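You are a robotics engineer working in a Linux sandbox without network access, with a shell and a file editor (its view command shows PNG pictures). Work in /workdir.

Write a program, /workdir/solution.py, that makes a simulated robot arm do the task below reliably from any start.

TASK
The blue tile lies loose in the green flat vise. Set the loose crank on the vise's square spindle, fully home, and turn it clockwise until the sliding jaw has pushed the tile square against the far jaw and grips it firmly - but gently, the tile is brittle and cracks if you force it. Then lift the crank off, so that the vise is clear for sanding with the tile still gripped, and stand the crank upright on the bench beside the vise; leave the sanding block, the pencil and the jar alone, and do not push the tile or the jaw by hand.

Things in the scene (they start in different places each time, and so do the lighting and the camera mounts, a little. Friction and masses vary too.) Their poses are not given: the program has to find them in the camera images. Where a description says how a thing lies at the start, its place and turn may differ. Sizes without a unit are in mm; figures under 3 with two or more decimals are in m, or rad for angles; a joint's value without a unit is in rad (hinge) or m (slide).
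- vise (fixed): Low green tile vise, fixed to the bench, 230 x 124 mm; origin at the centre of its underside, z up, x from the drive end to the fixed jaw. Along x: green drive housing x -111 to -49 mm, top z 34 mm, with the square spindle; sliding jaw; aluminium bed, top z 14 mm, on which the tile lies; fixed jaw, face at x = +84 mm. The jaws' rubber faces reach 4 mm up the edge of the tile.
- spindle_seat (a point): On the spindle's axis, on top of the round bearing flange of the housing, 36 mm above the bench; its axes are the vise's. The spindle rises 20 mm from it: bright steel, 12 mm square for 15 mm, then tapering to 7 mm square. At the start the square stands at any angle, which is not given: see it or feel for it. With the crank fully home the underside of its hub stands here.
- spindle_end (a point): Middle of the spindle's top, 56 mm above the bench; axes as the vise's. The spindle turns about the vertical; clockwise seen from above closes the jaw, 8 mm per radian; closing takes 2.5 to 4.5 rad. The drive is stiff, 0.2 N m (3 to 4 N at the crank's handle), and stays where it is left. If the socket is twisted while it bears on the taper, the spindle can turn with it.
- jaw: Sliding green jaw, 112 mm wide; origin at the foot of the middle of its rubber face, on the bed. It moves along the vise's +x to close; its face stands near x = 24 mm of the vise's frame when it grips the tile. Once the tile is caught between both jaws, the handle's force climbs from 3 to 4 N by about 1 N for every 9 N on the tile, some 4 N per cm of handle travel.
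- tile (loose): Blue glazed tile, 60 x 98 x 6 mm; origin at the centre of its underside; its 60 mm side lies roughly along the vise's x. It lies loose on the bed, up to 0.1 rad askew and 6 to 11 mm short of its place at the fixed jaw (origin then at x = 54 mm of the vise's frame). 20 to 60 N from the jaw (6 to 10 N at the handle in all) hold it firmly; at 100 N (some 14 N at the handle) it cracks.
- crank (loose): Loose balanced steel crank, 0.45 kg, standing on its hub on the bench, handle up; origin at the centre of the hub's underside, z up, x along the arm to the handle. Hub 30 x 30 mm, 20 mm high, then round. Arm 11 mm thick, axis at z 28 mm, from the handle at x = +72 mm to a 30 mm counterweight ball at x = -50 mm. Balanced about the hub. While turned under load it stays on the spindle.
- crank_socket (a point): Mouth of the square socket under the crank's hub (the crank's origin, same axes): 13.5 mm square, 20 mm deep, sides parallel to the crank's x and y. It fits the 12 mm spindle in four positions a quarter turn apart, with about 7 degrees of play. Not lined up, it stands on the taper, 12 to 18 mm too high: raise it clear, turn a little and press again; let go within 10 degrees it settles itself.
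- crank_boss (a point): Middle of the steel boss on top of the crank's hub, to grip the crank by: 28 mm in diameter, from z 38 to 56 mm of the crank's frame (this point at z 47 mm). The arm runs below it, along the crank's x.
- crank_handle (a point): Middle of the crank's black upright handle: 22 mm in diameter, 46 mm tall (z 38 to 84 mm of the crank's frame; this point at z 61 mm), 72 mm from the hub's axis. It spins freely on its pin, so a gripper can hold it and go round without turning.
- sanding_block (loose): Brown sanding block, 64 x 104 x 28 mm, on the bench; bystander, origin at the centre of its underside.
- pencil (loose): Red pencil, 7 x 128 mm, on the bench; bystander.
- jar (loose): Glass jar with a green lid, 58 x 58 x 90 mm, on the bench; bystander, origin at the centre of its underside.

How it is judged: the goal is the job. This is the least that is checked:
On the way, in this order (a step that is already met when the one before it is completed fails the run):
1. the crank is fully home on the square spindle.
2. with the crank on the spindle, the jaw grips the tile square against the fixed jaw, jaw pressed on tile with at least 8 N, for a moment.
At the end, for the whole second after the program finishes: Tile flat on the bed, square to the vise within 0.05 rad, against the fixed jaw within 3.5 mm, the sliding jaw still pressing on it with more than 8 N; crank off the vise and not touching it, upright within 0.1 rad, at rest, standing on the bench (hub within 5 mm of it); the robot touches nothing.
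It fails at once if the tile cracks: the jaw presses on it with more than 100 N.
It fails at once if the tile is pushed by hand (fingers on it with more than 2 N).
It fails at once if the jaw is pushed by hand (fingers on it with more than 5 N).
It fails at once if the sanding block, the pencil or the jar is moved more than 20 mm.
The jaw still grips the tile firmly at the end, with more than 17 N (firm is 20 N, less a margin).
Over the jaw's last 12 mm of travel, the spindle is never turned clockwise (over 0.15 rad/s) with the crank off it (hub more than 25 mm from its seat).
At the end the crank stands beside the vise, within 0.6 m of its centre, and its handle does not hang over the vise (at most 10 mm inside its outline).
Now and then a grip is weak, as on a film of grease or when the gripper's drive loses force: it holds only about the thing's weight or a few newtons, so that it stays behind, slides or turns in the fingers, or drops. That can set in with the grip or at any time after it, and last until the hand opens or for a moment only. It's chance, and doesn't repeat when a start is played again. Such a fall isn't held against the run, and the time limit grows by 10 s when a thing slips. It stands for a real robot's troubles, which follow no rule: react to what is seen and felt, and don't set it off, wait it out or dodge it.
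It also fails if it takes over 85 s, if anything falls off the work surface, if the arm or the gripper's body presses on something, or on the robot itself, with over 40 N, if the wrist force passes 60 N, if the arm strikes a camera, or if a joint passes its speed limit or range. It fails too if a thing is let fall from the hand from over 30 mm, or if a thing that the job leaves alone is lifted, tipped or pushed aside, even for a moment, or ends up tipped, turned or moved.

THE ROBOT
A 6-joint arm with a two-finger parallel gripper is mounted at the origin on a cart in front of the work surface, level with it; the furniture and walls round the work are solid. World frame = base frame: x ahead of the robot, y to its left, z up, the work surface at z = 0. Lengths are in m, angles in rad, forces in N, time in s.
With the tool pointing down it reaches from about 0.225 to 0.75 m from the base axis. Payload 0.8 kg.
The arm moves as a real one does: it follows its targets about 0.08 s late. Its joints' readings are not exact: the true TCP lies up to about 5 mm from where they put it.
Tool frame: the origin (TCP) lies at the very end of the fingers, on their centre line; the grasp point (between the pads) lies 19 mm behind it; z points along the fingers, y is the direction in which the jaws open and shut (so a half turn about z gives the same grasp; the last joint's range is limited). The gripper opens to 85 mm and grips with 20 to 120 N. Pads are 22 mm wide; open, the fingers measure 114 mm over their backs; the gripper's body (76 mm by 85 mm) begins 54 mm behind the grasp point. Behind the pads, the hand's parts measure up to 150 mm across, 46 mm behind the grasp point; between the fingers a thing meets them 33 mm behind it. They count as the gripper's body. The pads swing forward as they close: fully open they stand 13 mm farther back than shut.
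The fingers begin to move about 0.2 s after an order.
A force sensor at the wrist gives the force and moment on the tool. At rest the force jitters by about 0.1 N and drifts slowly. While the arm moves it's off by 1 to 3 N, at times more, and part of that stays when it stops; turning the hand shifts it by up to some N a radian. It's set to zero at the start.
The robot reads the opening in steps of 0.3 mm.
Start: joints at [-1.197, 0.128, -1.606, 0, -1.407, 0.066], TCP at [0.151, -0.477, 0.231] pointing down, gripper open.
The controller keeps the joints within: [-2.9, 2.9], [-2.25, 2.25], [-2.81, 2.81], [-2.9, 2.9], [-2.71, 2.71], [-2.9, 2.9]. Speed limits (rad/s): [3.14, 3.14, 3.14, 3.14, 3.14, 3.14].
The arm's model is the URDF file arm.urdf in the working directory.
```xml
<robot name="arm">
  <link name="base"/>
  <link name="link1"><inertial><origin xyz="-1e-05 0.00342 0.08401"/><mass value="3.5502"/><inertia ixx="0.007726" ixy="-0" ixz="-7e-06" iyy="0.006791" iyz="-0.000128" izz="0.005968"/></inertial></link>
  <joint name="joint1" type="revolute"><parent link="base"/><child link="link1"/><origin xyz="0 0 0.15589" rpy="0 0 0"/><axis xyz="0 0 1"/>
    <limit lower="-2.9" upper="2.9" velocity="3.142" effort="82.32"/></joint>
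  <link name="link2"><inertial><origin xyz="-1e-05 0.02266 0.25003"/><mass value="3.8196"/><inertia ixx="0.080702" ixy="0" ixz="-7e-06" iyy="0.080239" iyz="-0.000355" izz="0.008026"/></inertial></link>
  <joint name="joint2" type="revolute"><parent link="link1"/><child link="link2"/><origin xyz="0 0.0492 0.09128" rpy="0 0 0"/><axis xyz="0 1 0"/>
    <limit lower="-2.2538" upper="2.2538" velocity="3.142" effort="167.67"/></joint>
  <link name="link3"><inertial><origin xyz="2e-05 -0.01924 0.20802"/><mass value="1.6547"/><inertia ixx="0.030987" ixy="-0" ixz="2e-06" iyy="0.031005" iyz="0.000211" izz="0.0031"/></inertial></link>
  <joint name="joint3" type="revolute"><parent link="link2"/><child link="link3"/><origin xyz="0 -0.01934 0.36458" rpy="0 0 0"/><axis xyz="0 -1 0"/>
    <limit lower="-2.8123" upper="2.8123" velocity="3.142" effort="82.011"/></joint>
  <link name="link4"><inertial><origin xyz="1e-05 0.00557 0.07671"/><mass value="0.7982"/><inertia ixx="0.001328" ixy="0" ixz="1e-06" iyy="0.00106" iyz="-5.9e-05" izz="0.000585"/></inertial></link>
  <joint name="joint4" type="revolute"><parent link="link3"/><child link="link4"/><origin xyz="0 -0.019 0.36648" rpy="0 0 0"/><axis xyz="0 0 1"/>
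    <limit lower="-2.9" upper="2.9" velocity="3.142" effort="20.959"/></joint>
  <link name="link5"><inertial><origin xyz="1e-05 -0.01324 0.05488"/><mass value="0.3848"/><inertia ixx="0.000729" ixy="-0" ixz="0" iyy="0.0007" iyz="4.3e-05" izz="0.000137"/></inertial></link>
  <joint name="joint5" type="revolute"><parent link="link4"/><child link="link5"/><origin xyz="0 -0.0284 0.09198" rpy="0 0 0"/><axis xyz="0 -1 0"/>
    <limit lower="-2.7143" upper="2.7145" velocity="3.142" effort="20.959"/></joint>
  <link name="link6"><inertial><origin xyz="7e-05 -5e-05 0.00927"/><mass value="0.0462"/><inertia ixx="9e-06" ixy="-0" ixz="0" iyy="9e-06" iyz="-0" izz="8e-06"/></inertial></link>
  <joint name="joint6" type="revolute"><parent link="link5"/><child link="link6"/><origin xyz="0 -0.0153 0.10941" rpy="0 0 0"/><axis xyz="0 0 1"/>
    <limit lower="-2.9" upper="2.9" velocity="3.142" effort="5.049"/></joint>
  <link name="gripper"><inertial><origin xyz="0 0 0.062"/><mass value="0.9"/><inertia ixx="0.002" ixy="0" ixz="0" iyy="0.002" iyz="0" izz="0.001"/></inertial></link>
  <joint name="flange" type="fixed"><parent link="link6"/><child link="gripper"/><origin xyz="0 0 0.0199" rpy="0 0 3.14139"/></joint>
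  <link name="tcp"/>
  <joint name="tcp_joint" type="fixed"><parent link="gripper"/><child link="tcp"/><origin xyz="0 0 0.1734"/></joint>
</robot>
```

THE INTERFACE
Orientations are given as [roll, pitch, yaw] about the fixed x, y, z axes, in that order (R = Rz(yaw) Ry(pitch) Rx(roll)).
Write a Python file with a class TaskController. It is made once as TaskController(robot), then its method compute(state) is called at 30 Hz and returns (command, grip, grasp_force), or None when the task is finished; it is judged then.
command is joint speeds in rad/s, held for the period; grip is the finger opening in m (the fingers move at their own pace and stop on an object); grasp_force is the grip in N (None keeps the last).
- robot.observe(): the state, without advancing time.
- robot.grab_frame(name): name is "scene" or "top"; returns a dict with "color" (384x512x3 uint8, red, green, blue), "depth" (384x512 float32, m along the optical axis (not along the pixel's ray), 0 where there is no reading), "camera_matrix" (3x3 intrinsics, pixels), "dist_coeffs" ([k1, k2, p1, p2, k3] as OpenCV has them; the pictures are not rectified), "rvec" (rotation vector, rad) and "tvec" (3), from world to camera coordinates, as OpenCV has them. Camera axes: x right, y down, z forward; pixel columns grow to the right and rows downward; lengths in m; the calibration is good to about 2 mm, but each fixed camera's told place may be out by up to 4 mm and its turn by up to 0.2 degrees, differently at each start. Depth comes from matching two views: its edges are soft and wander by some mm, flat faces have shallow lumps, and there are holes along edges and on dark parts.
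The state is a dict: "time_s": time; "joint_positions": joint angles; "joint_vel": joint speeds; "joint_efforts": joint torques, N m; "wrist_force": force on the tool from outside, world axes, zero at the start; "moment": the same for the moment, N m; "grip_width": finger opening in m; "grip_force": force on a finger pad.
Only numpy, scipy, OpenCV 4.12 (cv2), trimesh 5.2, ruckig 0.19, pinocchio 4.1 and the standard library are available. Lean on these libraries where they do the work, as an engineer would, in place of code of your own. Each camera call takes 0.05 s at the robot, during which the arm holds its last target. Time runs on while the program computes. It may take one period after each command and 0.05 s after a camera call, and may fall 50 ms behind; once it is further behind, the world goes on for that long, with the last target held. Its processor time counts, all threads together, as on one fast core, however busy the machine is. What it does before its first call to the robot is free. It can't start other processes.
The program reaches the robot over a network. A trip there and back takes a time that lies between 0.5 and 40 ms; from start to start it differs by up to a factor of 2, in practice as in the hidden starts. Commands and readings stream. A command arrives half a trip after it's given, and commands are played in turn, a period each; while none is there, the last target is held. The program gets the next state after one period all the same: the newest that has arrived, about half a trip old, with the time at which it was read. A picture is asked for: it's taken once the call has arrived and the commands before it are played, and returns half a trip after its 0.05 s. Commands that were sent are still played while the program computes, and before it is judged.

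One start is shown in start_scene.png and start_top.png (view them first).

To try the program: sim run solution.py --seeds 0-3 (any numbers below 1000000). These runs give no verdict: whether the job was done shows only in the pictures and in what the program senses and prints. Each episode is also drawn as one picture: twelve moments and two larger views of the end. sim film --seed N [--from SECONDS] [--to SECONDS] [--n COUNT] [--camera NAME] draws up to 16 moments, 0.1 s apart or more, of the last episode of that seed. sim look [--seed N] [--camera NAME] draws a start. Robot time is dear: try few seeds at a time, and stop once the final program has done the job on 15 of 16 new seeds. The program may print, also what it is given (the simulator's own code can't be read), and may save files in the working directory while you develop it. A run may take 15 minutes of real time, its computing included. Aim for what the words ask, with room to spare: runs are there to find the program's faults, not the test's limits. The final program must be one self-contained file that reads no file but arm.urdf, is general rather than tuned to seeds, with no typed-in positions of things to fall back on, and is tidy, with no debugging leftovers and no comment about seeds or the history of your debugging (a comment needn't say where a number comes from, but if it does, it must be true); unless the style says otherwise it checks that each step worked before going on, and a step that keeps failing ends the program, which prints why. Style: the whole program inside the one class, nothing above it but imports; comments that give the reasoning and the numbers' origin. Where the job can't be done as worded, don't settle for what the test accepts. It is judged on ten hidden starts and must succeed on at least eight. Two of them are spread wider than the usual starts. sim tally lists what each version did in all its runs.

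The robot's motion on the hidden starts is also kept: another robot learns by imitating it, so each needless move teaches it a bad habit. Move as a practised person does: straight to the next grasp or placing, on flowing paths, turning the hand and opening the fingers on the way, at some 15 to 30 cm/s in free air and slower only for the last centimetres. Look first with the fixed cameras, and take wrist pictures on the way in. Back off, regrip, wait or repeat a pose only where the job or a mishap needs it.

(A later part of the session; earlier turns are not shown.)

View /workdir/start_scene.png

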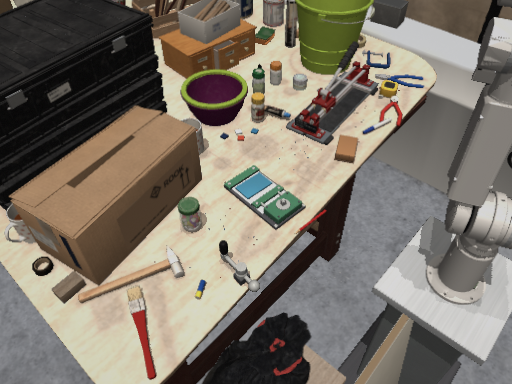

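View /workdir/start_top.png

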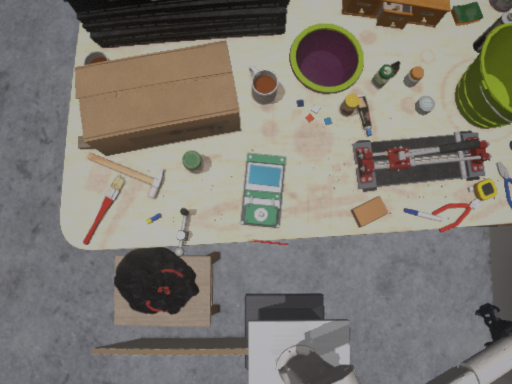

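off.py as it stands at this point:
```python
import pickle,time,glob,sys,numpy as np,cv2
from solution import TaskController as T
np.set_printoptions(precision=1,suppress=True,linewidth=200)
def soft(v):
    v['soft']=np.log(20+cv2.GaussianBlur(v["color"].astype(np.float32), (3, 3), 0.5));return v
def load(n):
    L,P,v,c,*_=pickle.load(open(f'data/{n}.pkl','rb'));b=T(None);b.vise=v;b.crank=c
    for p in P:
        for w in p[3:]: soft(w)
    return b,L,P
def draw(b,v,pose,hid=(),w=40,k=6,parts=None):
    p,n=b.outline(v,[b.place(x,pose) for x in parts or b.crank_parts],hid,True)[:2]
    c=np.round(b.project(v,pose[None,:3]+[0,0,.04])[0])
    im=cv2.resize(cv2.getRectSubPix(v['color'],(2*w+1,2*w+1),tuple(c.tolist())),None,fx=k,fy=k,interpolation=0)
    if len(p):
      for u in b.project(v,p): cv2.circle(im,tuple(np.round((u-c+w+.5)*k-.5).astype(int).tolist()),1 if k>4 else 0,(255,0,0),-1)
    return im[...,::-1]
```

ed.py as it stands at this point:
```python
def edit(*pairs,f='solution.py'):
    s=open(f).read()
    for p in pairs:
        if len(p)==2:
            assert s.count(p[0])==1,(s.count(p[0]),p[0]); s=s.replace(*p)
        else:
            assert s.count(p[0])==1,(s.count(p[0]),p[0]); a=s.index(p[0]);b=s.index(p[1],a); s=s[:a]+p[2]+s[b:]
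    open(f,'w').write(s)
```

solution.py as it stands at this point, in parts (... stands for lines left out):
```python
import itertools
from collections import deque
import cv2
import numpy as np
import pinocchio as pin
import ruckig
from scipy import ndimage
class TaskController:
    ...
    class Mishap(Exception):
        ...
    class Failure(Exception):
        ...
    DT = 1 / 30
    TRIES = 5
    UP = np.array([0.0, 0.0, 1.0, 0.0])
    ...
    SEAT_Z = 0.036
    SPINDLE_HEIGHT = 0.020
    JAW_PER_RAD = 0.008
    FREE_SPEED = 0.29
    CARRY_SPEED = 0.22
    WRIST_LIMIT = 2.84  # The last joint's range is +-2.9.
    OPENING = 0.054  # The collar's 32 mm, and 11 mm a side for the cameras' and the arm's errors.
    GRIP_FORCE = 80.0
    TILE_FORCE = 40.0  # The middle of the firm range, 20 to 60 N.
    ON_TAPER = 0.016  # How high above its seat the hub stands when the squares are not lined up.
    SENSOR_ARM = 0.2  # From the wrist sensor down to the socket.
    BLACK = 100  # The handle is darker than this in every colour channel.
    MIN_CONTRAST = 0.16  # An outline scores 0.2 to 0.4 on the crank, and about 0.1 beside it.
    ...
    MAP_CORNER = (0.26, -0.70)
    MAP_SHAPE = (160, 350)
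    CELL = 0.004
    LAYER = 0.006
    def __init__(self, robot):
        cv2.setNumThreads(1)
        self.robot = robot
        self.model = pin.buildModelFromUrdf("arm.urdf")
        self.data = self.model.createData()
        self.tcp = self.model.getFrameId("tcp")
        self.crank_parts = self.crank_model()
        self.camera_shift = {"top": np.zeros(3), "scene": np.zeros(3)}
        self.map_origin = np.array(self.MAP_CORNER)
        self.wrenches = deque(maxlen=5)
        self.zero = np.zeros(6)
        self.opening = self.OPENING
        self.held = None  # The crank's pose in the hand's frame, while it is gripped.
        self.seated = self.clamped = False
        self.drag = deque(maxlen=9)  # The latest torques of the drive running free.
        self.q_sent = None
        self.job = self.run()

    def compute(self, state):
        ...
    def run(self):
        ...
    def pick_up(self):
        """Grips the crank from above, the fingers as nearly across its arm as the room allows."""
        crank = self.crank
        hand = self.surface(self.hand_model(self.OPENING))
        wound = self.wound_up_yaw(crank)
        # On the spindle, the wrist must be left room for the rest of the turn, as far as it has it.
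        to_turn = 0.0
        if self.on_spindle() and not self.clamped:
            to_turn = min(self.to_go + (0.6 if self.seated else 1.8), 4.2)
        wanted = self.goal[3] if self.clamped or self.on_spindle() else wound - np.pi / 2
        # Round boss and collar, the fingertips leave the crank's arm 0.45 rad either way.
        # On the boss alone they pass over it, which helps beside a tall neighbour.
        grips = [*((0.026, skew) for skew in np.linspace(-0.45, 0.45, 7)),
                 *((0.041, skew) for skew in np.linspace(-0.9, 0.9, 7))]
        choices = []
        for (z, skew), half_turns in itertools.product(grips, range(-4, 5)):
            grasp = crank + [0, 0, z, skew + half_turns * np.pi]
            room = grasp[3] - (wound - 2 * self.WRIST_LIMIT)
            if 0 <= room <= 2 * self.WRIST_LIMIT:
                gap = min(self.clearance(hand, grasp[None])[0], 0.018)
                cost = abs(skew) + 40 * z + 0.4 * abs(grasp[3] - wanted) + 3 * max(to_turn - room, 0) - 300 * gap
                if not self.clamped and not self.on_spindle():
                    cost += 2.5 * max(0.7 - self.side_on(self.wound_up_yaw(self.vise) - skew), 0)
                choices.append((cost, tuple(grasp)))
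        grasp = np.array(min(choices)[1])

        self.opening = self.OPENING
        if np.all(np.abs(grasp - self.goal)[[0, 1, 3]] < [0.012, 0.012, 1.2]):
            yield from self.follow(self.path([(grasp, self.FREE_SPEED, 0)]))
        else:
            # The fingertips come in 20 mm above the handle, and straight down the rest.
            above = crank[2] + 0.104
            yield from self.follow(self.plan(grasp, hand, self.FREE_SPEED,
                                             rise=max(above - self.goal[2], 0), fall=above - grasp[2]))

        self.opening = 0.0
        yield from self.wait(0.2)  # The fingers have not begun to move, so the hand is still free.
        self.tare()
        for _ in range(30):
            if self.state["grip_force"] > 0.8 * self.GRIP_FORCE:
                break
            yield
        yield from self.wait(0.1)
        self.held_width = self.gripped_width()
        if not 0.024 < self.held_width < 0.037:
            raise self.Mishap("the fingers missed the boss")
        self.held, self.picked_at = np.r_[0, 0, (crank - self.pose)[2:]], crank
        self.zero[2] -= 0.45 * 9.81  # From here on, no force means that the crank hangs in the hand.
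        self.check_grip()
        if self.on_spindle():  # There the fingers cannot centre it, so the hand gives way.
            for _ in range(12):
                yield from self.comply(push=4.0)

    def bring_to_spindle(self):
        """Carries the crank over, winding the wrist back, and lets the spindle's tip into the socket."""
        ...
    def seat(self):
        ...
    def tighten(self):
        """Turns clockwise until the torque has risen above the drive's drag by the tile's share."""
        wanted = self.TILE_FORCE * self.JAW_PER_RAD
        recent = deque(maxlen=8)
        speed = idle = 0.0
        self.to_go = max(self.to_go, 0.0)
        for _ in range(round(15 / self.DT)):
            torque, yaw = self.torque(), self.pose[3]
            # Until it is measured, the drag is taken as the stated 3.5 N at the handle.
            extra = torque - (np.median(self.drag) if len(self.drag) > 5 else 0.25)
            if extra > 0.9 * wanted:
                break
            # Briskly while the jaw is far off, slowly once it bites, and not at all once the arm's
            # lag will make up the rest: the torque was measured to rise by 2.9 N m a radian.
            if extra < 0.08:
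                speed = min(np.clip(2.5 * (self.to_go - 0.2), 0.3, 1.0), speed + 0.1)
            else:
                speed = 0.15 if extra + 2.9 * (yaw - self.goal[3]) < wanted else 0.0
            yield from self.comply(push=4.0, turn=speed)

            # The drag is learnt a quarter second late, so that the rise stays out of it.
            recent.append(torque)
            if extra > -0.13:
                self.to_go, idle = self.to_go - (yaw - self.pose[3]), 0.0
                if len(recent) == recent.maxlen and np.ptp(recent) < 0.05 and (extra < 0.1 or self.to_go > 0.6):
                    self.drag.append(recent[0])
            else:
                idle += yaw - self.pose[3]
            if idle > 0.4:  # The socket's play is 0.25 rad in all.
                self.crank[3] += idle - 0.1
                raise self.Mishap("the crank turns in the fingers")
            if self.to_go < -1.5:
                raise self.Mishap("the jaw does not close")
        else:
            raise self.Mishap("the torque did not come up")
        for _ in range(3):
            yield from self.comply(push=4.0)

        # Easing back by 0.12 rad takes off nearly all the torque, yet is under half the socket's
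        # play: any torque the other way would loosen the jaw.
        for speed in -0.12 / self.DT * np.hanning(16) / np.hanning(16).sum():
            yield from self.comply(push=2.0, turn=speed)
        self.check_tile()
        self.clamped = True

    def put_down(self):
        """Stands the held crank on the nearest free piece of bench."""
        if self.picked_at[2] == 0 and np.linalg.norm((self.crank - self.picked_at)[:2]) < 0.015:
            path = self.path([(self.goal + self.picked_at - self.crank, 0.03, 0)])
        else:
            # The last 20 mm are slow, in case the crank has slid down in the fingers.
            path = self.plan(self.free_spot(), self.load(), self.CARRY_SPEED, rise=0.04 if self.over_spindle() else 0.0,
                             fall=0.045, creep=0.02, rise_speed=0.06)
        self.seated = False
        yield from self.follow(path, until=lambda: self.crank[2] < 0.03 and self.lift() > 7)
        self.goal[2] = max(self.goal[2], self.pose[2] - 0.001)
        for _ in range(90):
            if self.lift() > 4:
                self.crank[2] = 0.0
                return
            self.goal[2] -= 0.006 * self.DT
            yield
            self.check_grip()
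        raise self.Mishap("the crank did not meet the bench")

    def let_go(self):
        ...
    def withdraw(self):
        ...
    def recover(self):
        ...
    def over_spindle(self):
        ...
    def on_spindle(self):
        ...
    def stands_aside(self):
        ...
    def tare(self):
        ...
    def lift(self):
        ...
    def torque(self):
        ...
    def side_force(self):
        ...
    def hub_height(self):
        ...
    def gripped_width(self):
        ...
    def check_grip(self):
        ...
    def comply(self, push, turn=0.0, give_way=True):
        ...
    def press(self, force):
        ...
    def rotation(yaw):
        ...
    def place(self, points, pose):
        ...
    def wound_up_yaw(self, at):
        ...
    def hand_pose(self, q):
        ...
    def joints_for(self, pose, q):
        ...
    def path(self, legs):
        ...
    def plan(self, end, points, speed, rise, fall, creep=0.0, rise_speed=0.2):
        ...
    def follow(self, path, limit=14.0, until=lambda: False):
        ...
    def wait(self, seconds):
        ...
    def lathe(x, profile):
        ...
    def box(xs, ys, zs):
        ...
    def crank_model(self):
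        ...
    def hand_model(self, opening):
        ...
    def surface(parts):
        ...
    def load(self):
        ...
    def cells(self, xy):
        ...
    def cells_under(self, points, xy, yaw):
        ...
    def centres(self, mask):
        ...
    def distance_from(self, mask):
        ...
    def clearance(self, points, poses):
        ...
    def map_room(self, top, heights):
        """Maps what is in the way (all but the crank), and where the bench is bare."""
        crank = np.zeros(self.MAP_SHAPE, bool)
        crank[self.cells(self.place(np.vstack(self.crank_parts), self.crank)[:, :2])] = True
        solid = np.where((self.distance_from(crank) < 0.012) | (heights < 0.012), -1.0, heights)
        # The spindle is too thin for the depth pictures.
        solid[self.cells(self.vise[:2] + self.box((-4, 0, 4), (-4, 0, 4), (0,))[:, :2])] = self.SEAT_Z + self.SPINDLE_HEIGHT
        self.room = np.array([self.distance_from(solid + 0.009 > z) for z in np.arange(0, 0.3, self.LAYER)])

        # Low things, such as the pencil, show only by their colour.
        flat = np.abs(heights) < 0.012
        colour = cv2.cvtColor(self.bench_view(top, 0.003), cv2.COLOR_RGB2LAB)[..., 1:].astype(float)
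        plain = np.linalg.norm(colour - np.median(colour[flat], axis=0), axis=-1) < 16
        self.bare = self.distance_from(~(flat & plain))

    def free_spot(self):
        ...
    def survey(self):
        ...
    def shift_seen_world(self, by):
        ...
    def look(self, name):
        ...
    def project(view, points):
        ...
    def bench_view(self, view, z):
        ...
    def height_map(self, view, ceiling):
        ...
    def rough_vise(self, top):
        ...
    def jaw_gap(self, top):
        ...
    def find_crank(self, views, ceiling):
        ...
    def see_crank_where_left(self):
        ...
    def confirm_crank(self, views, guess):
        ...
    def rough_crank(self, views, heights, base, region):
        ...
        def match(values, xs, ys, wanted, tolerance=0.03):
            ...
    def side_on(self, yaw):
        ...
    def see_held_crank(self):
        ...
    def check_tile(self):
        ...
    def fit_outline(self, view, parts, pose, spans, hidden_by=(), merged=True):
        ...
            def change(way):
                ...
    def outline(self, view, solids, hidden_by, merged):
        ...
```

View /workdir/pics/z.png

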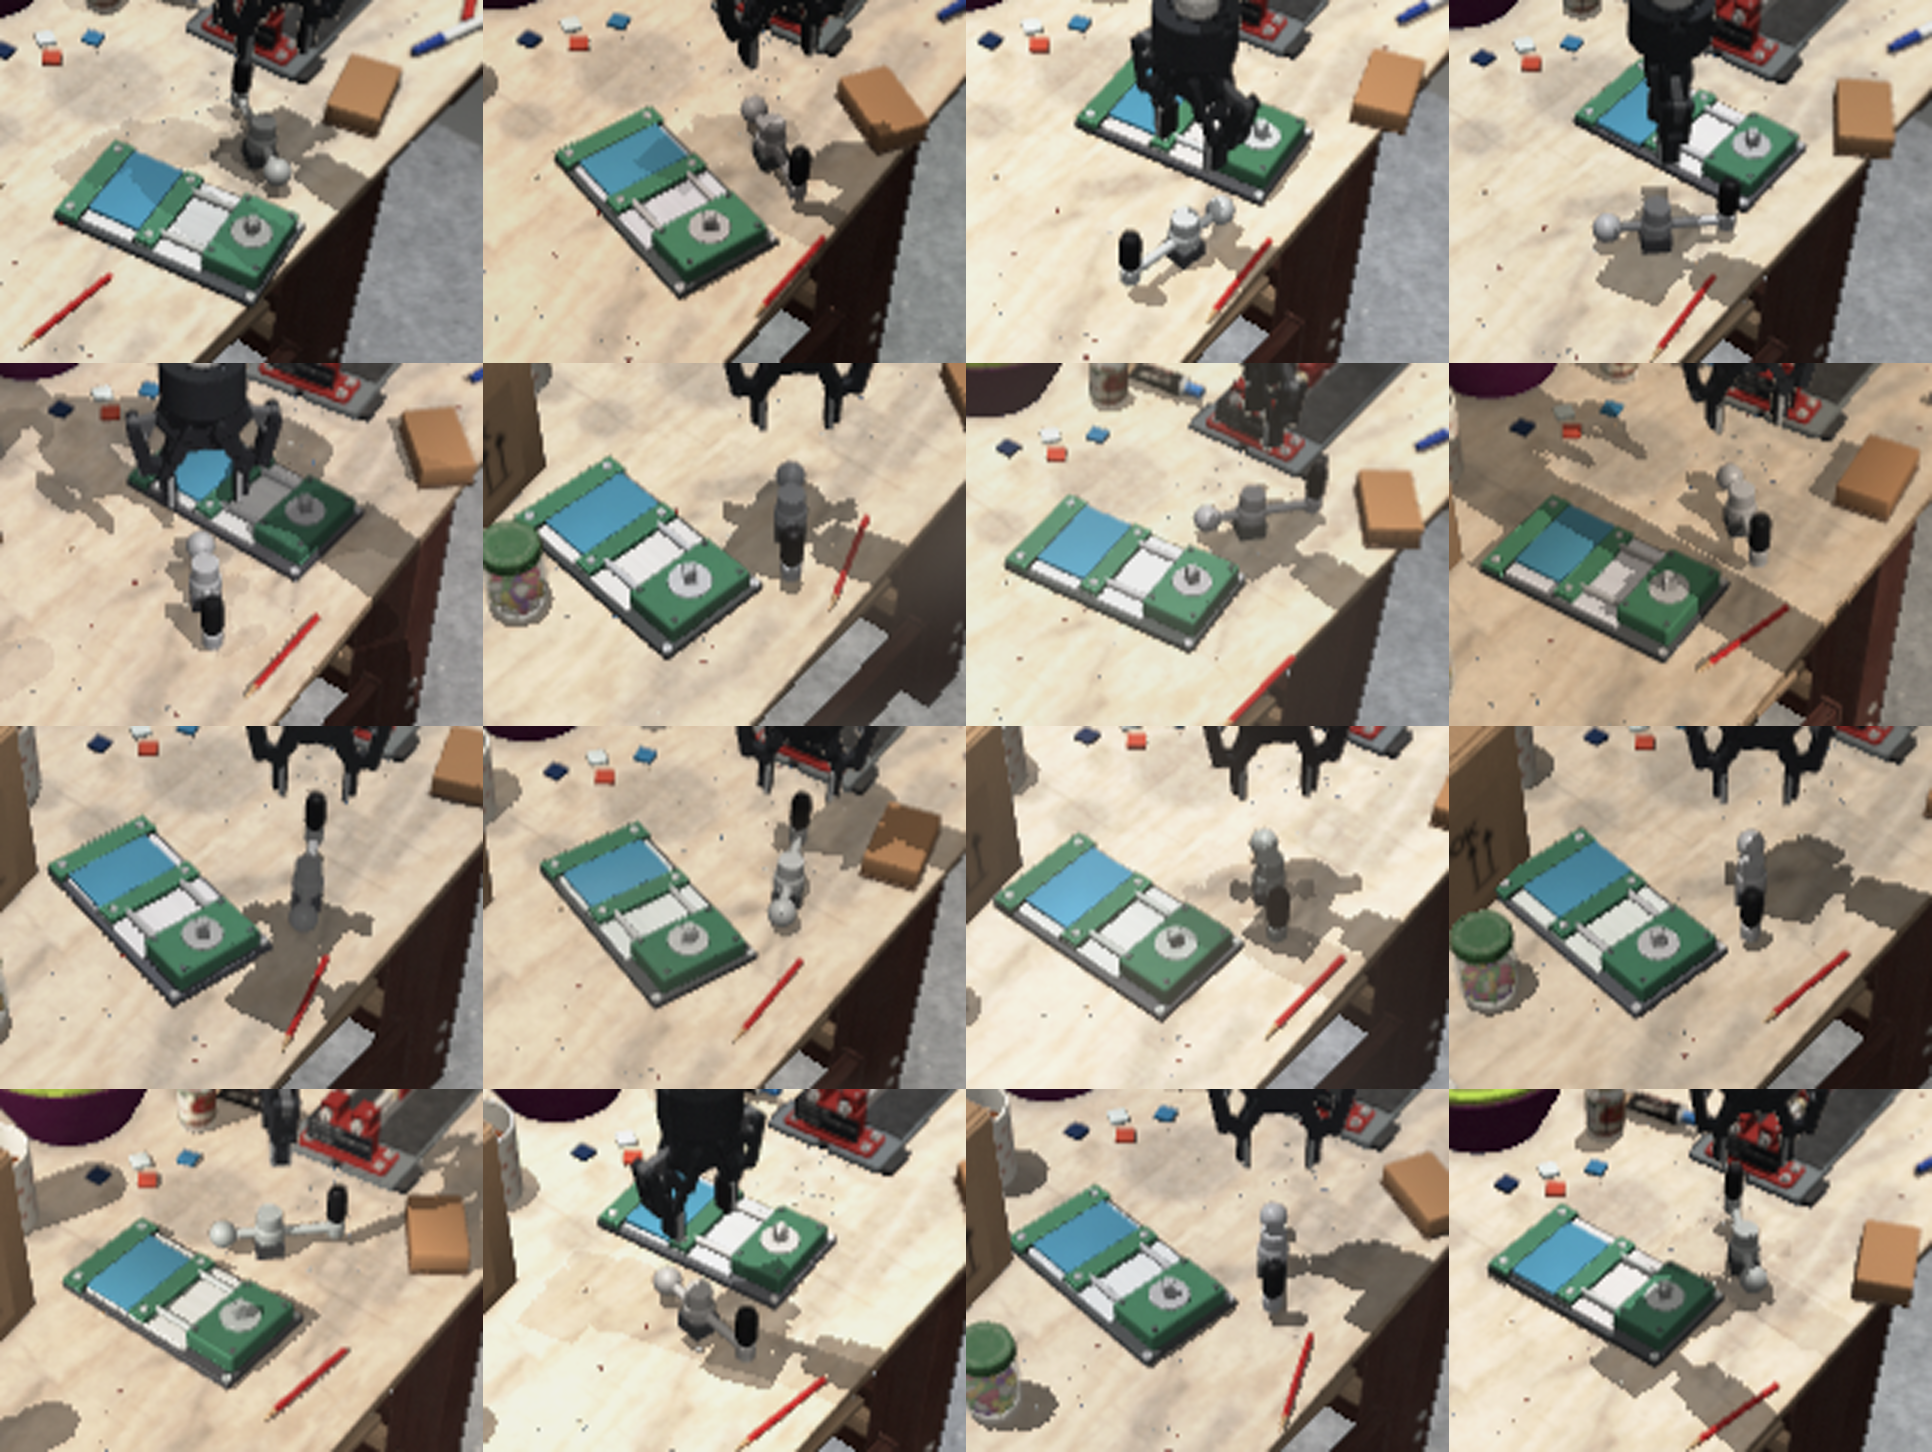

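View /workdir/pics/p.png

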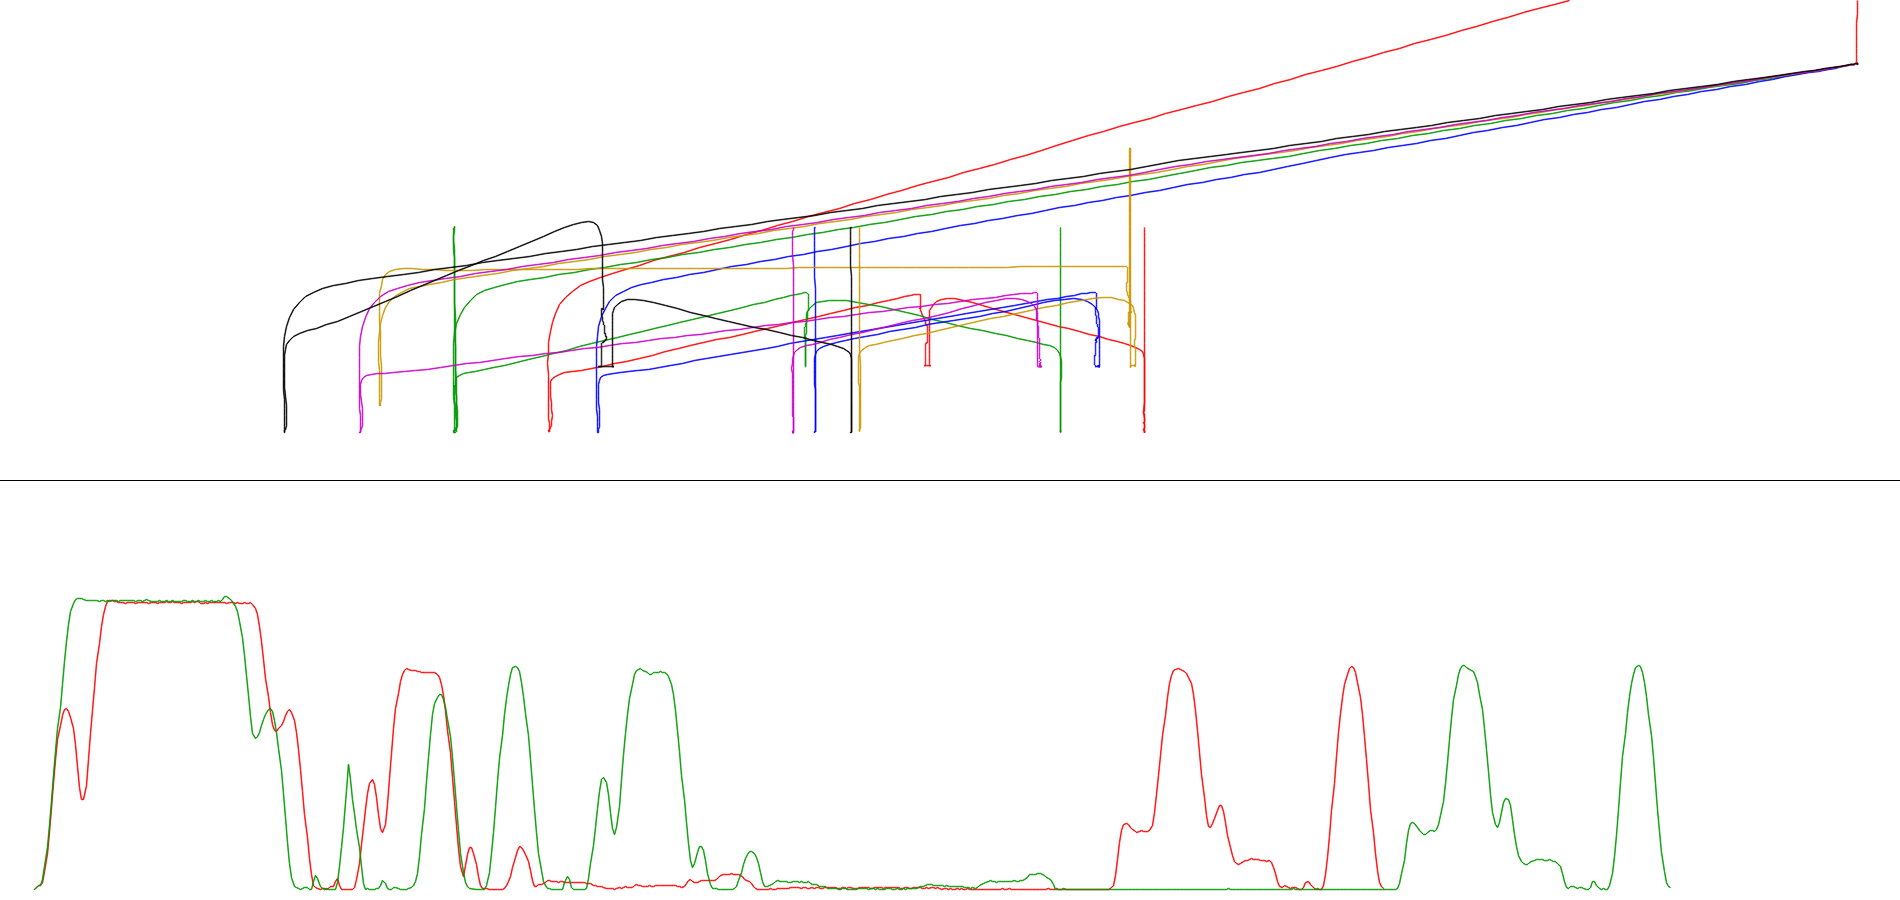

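```bash
cd /workdir; grep -c "catches" solution.py; cat > t12.py <<'E'
from off import *
class R:
    def __init__(s,f): s.f=f
    def grab_frame(s,n): return s.f[n]
r=[]
for f in sorted(glob.glob('data/r_*')+glob.glob('data/r1/*')+glob.glob('data/d_*')):
    L,P=pickle.load(open(f,'rb'))[:2]
    b=T(R({p[3]['name']:p[3] for p in P[:2]}));b.survey();b.goal=L[0]['goal'].copy();got=[]
    def fol(p,**k): got.append(p); yield
    b.follow=fol;next(b.pick_up());p=got[0];b.goal=p[-1].copy();b.held=np.r_[0,0,(b.crank-b.goal)[2:]]
    next(b.bring_to_spindle());q=got[1]
    print(f[5:-4].ljust(15),'rise %.0f'%((p[:,2].max()-p[0,2])*1e3),'grasp z %.0f skew %.2f'%(p[-1,2]*1e3,(b.held[3]+1.57)%np.pi-1.57),'carry top %.0f'%((q[:,2].max()+b.held[2])*1e3),'tall near cart',int((b.room[15,:25,60:290]==0).sum()))
    if f[5:-4] in('r_440_45','r_520_220'): r.append(cv2.resize(cv2.applyColorMap(((b.room==0).sum(0)*5).astype(np.uint8)[::-1,::-1],cv2.COLORMAP_TURBO),None,fx=4,fy=4,interpolation=0))
cv2.imwrite('pics/z.png',np.vstack(r))
E
python t12.py
```

View /workdir/pics/z.png

```text
3
d_465_115       rise 0 grasp z 26 skew -0.00 carry top 75 tall near cart 0
d_470_50        rise 0 grasp z 26 skew 0.00 carry top 76 tall near cart 0
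d_510_115       rise 0 grasp z 26 skew 0.00 carry top 76 tall near cart 0
d_525_180       rise 76 grasp z 26 skew -0.15 carry top 92 tall near cart 5
d_530_30        rise 0 grasp z 26 skew 0.00 carry top 76 tall near cart 0
d_575_105       rise 0 grasp z 26 skew -0.00 carry top 76 tall near cart 0
d_580_95        rise 0 grasp z 26 skew -0.00 carry top 76 tall near cart 0
d_585_105       rise 123 grasp z 26 skew -0.00 carry top 76 tall near cart 2
r1/r_445_185    rise 0 grasp z 26 skew -0.00 carry top 93 tall near cart 0
r1/r_460_65     rise 76 grasp z 26 skew 0.00 carry top 76 tall near cart 0
r1/r_470_-10    rise 0 grasp z 26 skew 0.45 carry top 76 tall near cart 0
r1/r_485_60     rise 0 grasp z 26 skew 0.00 carry top 76 tall near cart 0
r1/r_515_-40    rise 0 grasp z 26 skew 0.30 carry top 76 tall near cart 0
r1/r_520_50     rise 0 grasp z 26 skew -0.00 carry top 76 tall near cart 0
r1/r_525_80     rise 0 grasp z 26 skew 0.00 carry top 75 tall near cart 0
r1/r_555_145    rise 0 grasp z 26 skew -0.00 carry top 94 tall near cart 0
r1/r_565_10     rise 0 grasp z 26 skew 0.00 carry top 76 tall near cart 0
r1/r_565_15     rise 0 grasp z 26 skew 0.00 carry top 76 tall near cart 0
r1/r_590_55     rise 0 grasp z 26 skew 0.15 carry top 76 tall near cart 0
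r_440_45        rise 75 grasp z 26 skew 0.00 carry top 75 tall near cart 0
r_490_105       rise 0 grasp z 26 skew -0.00 carry top 75 tall near cart 0
r_495_-55       rise 0 grasp z 26 skew -0.00 carry top 76 tall near cart 0
r_510_-70       rise 0 grasp z 41 skew 0.30 carry top 76 tall near cart 0
r_515_-20       rise 0 grasp z 26 skew -0.00 carry top 76 tall near cart 0
r_520_220       rise 0 grasp z 26 skew -0.00 carry top 76 tall near cart 0
r_530_30        rise 0 grasp z 26 skew -0.00 carry top 93 tall near cart 0
r_535_105       rise 0 grasp z 26 skew 0.00 carry top 76 tall near cart 0
r_540_160       rise 0 grasp z 26 skew -0.00 carry top 75 tall near cart 0
r_545_120       rise 0 grasp z 26 skew 0.00 carry top 93 tall near cart 0
r_545_180       rise 121 grasp z 26 skew -0.00 carry top 93 tall near cart 0
r_555_195       rise 0 grasp z 26 skew 0.00 carry top 93 tall near cart 0
r_555_85        rise 0 grasp z 26 skew 0.00 carry top 75 tall near cart 0
r_560_-15       rise 0 grasp z 26 skew -0.00 carry top 76 tall near cart 0
r_575_140       rise 121 grasp z 26 skew -0.00 carry top 93 tall near cart 1
r_575_40        rise 0 grasp z 26 skew 0.15 carry top 76 tall near cart 0
```

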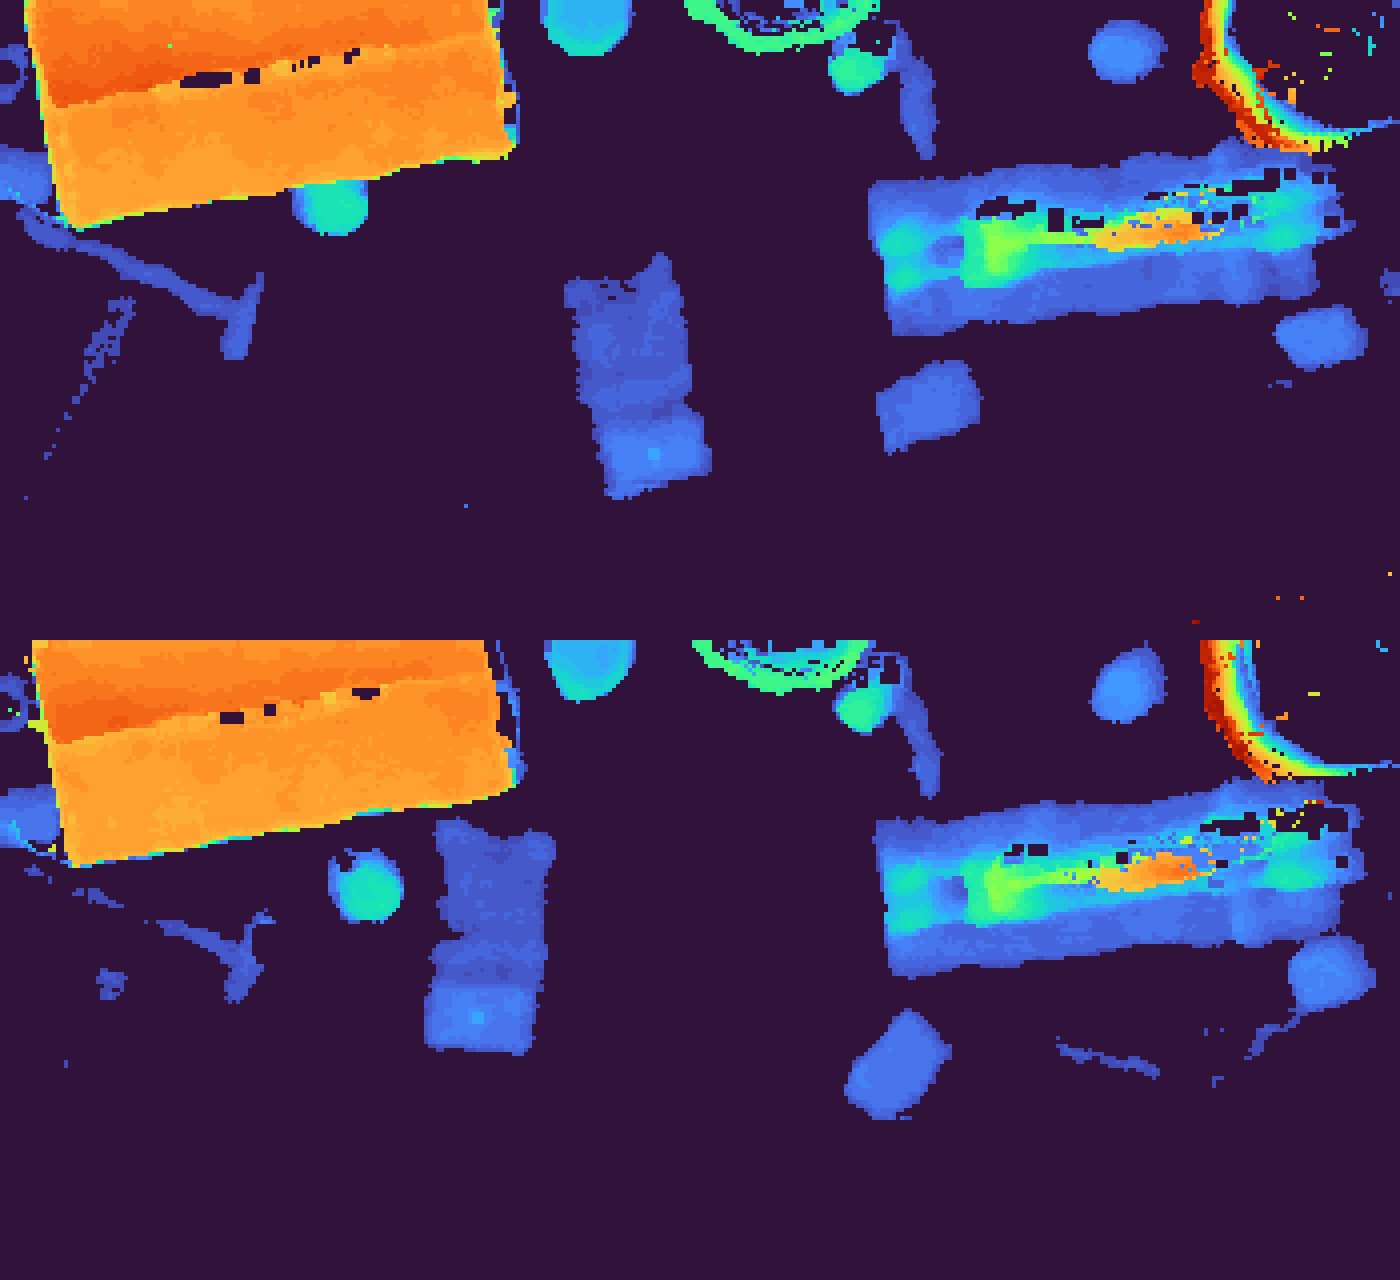

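```bash
cd /workdir; python - <<'E'
from ed import edit
edit(
('''        # The spindle is too thin for the depth pictures.
''','''        self.room = np.array''','''        patches, _ = ndimage.label(solid > 0)
        solid[np.bincount(patches.ravel())[patches] < 12] = -1.0  # Specks are stray readings off edges.
        spindle = self.place(self.box((-4, 0, 4), (-4, 0, 4), (56,)), self.vise)  # Too thin to show in depth.
        solid[self.cells(spindle[:, :2])] = spindle[:, 2]
'''),
('''        self.camera_shift = {"top": np.zeros(3)''','''        self.job = self.run()''','''
        self.state = self.pose = self.goal = self.q_sent = None
        self.opening = self.OPENING
        self.wrenches = deque(maxlen=5)
        self.zero = np.zeros(6)
        self.drag = deque(maxlen=9)  # The latest torques of the drive running free.

        self.camera_shift = {"top": np.zeros(3), "scene": np.zeros(3)}
        self.camera_bearing = None  # Of the scene camera, from the spindle.
        self.map_origin = np.array(self.MAP_CORNER)
        self.room = self.bare = None  # Maps of distance: to obstacles, by height; to all but bare bench.
        self.vise = self.crank = self.picked_at = None
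        self.held = self.held_width = None  # The crank's pose in the hand's frame, and its width there.
        self.to_go = None  # The turn that is still needed to close the jaw.
        self.seated = self.clamped = False
'''),
('''            yield from self.comply(push=4.0)

        # Easing back''','''            yield from self.comply(push=4.0)
        squeeze = (extra + self.torque() - torque) / self.JAW_PER_RAD

        # Easing back'''),
('''        self.check_tile()
''','''        self.check_tile()
        print(f"The tile is square, and the jaw was tightened to about {squeeze:.0f} N.")
'''),
('''            path = self.plan(self.free_spot(), self.load(), self.CARRY_SPEED, rise=0.04 if self.over_spindle() else 0.0,
                             fall=0.045, creep=0.02, rise_speed=0.06)''','''            path = self.plan(self.free_spot(), self.load(), self.CARRY_SPEED,
                             rise=0.04 if self.over_spindle() else 0.0, fall=0.045, creep=0.02, rise_speed=0.06)'''),
)
E
python t12.py | awk '{print $3}' | sort | uniq -c
cat > inj_res.txt <<'E'

_Log2 = TaskController
class TaskController(_Log2):
    PRE='m'
    def run(s):
        yield from super().run()
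        s.clamped=False
        yield from s.pick_up(); yield from s.bring_to_spindle(); yield from s.seat()
        for rep in range(2):
            D=[]
            while s.torque()<.6:
                yield from s.comply(4,.2 if s.torque()<.04 else .06); D.append((s.torque(),-s.pose[3]))
            D=np.array(D);t=np.maximum.accumulate(D[:,0]);g=np.arange(.1,.61,.05)
            a=np.interp(g,t,D[:,1])
            if rep==0:a0=a[-1]
            print('mrad at .1...6',(a-a0)*1e3)
            for i in range(24): yield from s.comply(2,-.2)
E
(cat solution.py wrap.txt; echo "MODES={(485,60):('aim',(.003,-.0035)),(508,-70):('none',),(555,197):('none',)}"; cat inj.txt inj_res.txt) | sed "s/n=\[x for x in n\[1:\] if x not in('comply',)\]/n=[x for x in n if x not in('comply','run')]/" > dev_res.py; sim run dev_res.py --seeds 12,108,113 | grep -v "drawn\|printed" | sed 's/(forces smoothed.*limit)//'
```

```text
     35 0
seed 12: ran (40.65 s, 0.32 s of it while the program computed)
  peaks : {'wrist_N': 10.02, 'joint_speed': 0.68}
    MODE ('aim', (0.003, -0.0035))
    vise [ 485.    60.5    0.  -194.2] crank [  622.5   273.1     0.  -2794.6] togo 2.75
    held [-1.6  2.6  0.   0. ] q0.25 rel-3.14 z-0.027
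    10.7 touch h 16.7 [0.2 0.9]
    14.6 seated q6 -1.58
    The tile is square, and the jaw was tightened to about 41 N.
    19.4 tight togo -0.08 drag 0.238 peak N 42 q6 1.16 wob -0.9 [ 1.  18.7]
    held [1.6 2.6 0.  0. ] q0.28 rel-6.28 z-0.027
    30.3 touch h 16.2 [ 0.5 -0.6]
    mrad at .1...6 [-121.9 -109.   -98.   -89.7  -74.   -68.   -56.   -46.7  -29.5  -20.7    0. ]
    mrad at .1...6 [-119.4 -103.5  -92.1  -84.7  -76.8  -67.2  -58.1  -46.5  -28.4  -13.9   -1.5]
    Done: the tile is gripped and the crank stands on the bench.
    data/m_485_60.pkl end [  484.9    58.8    36.1 -4121.9] q0.28
seed 108: ran (38.52 s, 0.33 s of it while the program computed)
  peaks : {'wrist_N': 9.93, 'joint_speed': 0.67}
    MODE ('none',)
    vise [555.4 197.2   0.  -95.9] crank [  483.    273.2     0.  -2022.7] togo 3.62
    held [-6.2 -0.5  0.   0. ] q0.26 rel-3.14 z-0.027
    9.1 touch h 15.8 [ 0.7 -0.3]
    11.7 seated q6 -2.16
    The tile is square, and the jaw was tightened to about 40 N.
    16.8 tight togo 0.10 drag 0.243 peak N 41 q6 1.29 wob 2.5 [ 1.9 41.3]
    held [0.5 0.  0.  0. ] q0.35 rel-6.28 z-0.027
    27.8 touch h 16.4 [ 0.8 -0.2]
    mrad at .1...6 [-128.8 -114.2 -100.4  -92.   -82.8  -72.6  -62.4  -52.5  -38.5  -16.     0. ]
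    mrad at .1...6 [-121.4 -110.4 -101.8  -90.1  -80.2  -71.4  -63.1  -47.8  -29.7  -16.    -1.6]
    Done: the tile is gripped and the crank stands on the bench.
    data/m_555_195.pkl end [  559.8   196.3    36.1 -4018.2] q0.35
seed 113: ran (41.49 s, 0.31 s of it while the program computed)
  peaks : {'wrist_N': 9.46, 'joint_speed': 0.67}
    MODE ('none',)
    vise [508.4 -70.3   0.   66.3] crank [ 564.6  344.3    0.  2481.5] togo 4.12
    held [4.7 2.6 0.  0. ] q0.35 rel0.15 z-0.027
    10.0 touch h 16.1 [ 0.2 -0.5]
    13.7 seated q6 -1.67
    The tile is square, and the jaw was tightened to about 39 N.
    19.8 tight togo -0.00 drag 0.341 peak N 39 q6 2.37 wob -2.7 [  0.8 -23.3]
    held [-1.6  1.   0.   0. ] q0.31 rel-2.99 z-0.027
    31.4 touch h 15.3 [ 0.3 -0.4]
    mrad at .1...6 [-135.2 -118.8 -106.5  -97.9  -88.   -77.4  -66.9  -51.4  -32.5  -17.9    0. ]
    mrad at .1...6 [-124.2 -113.5 -102.2  -92.4  -84.1  -77.6  -61.2  -44.6  -28.6  -10.2    0.2]
    Done: the tile is gripped and the crank stands on the bench.
    data/m_510_-70.pkl end [ 505.1  -74.    36.1 -742.5] q0.31
3 run
```

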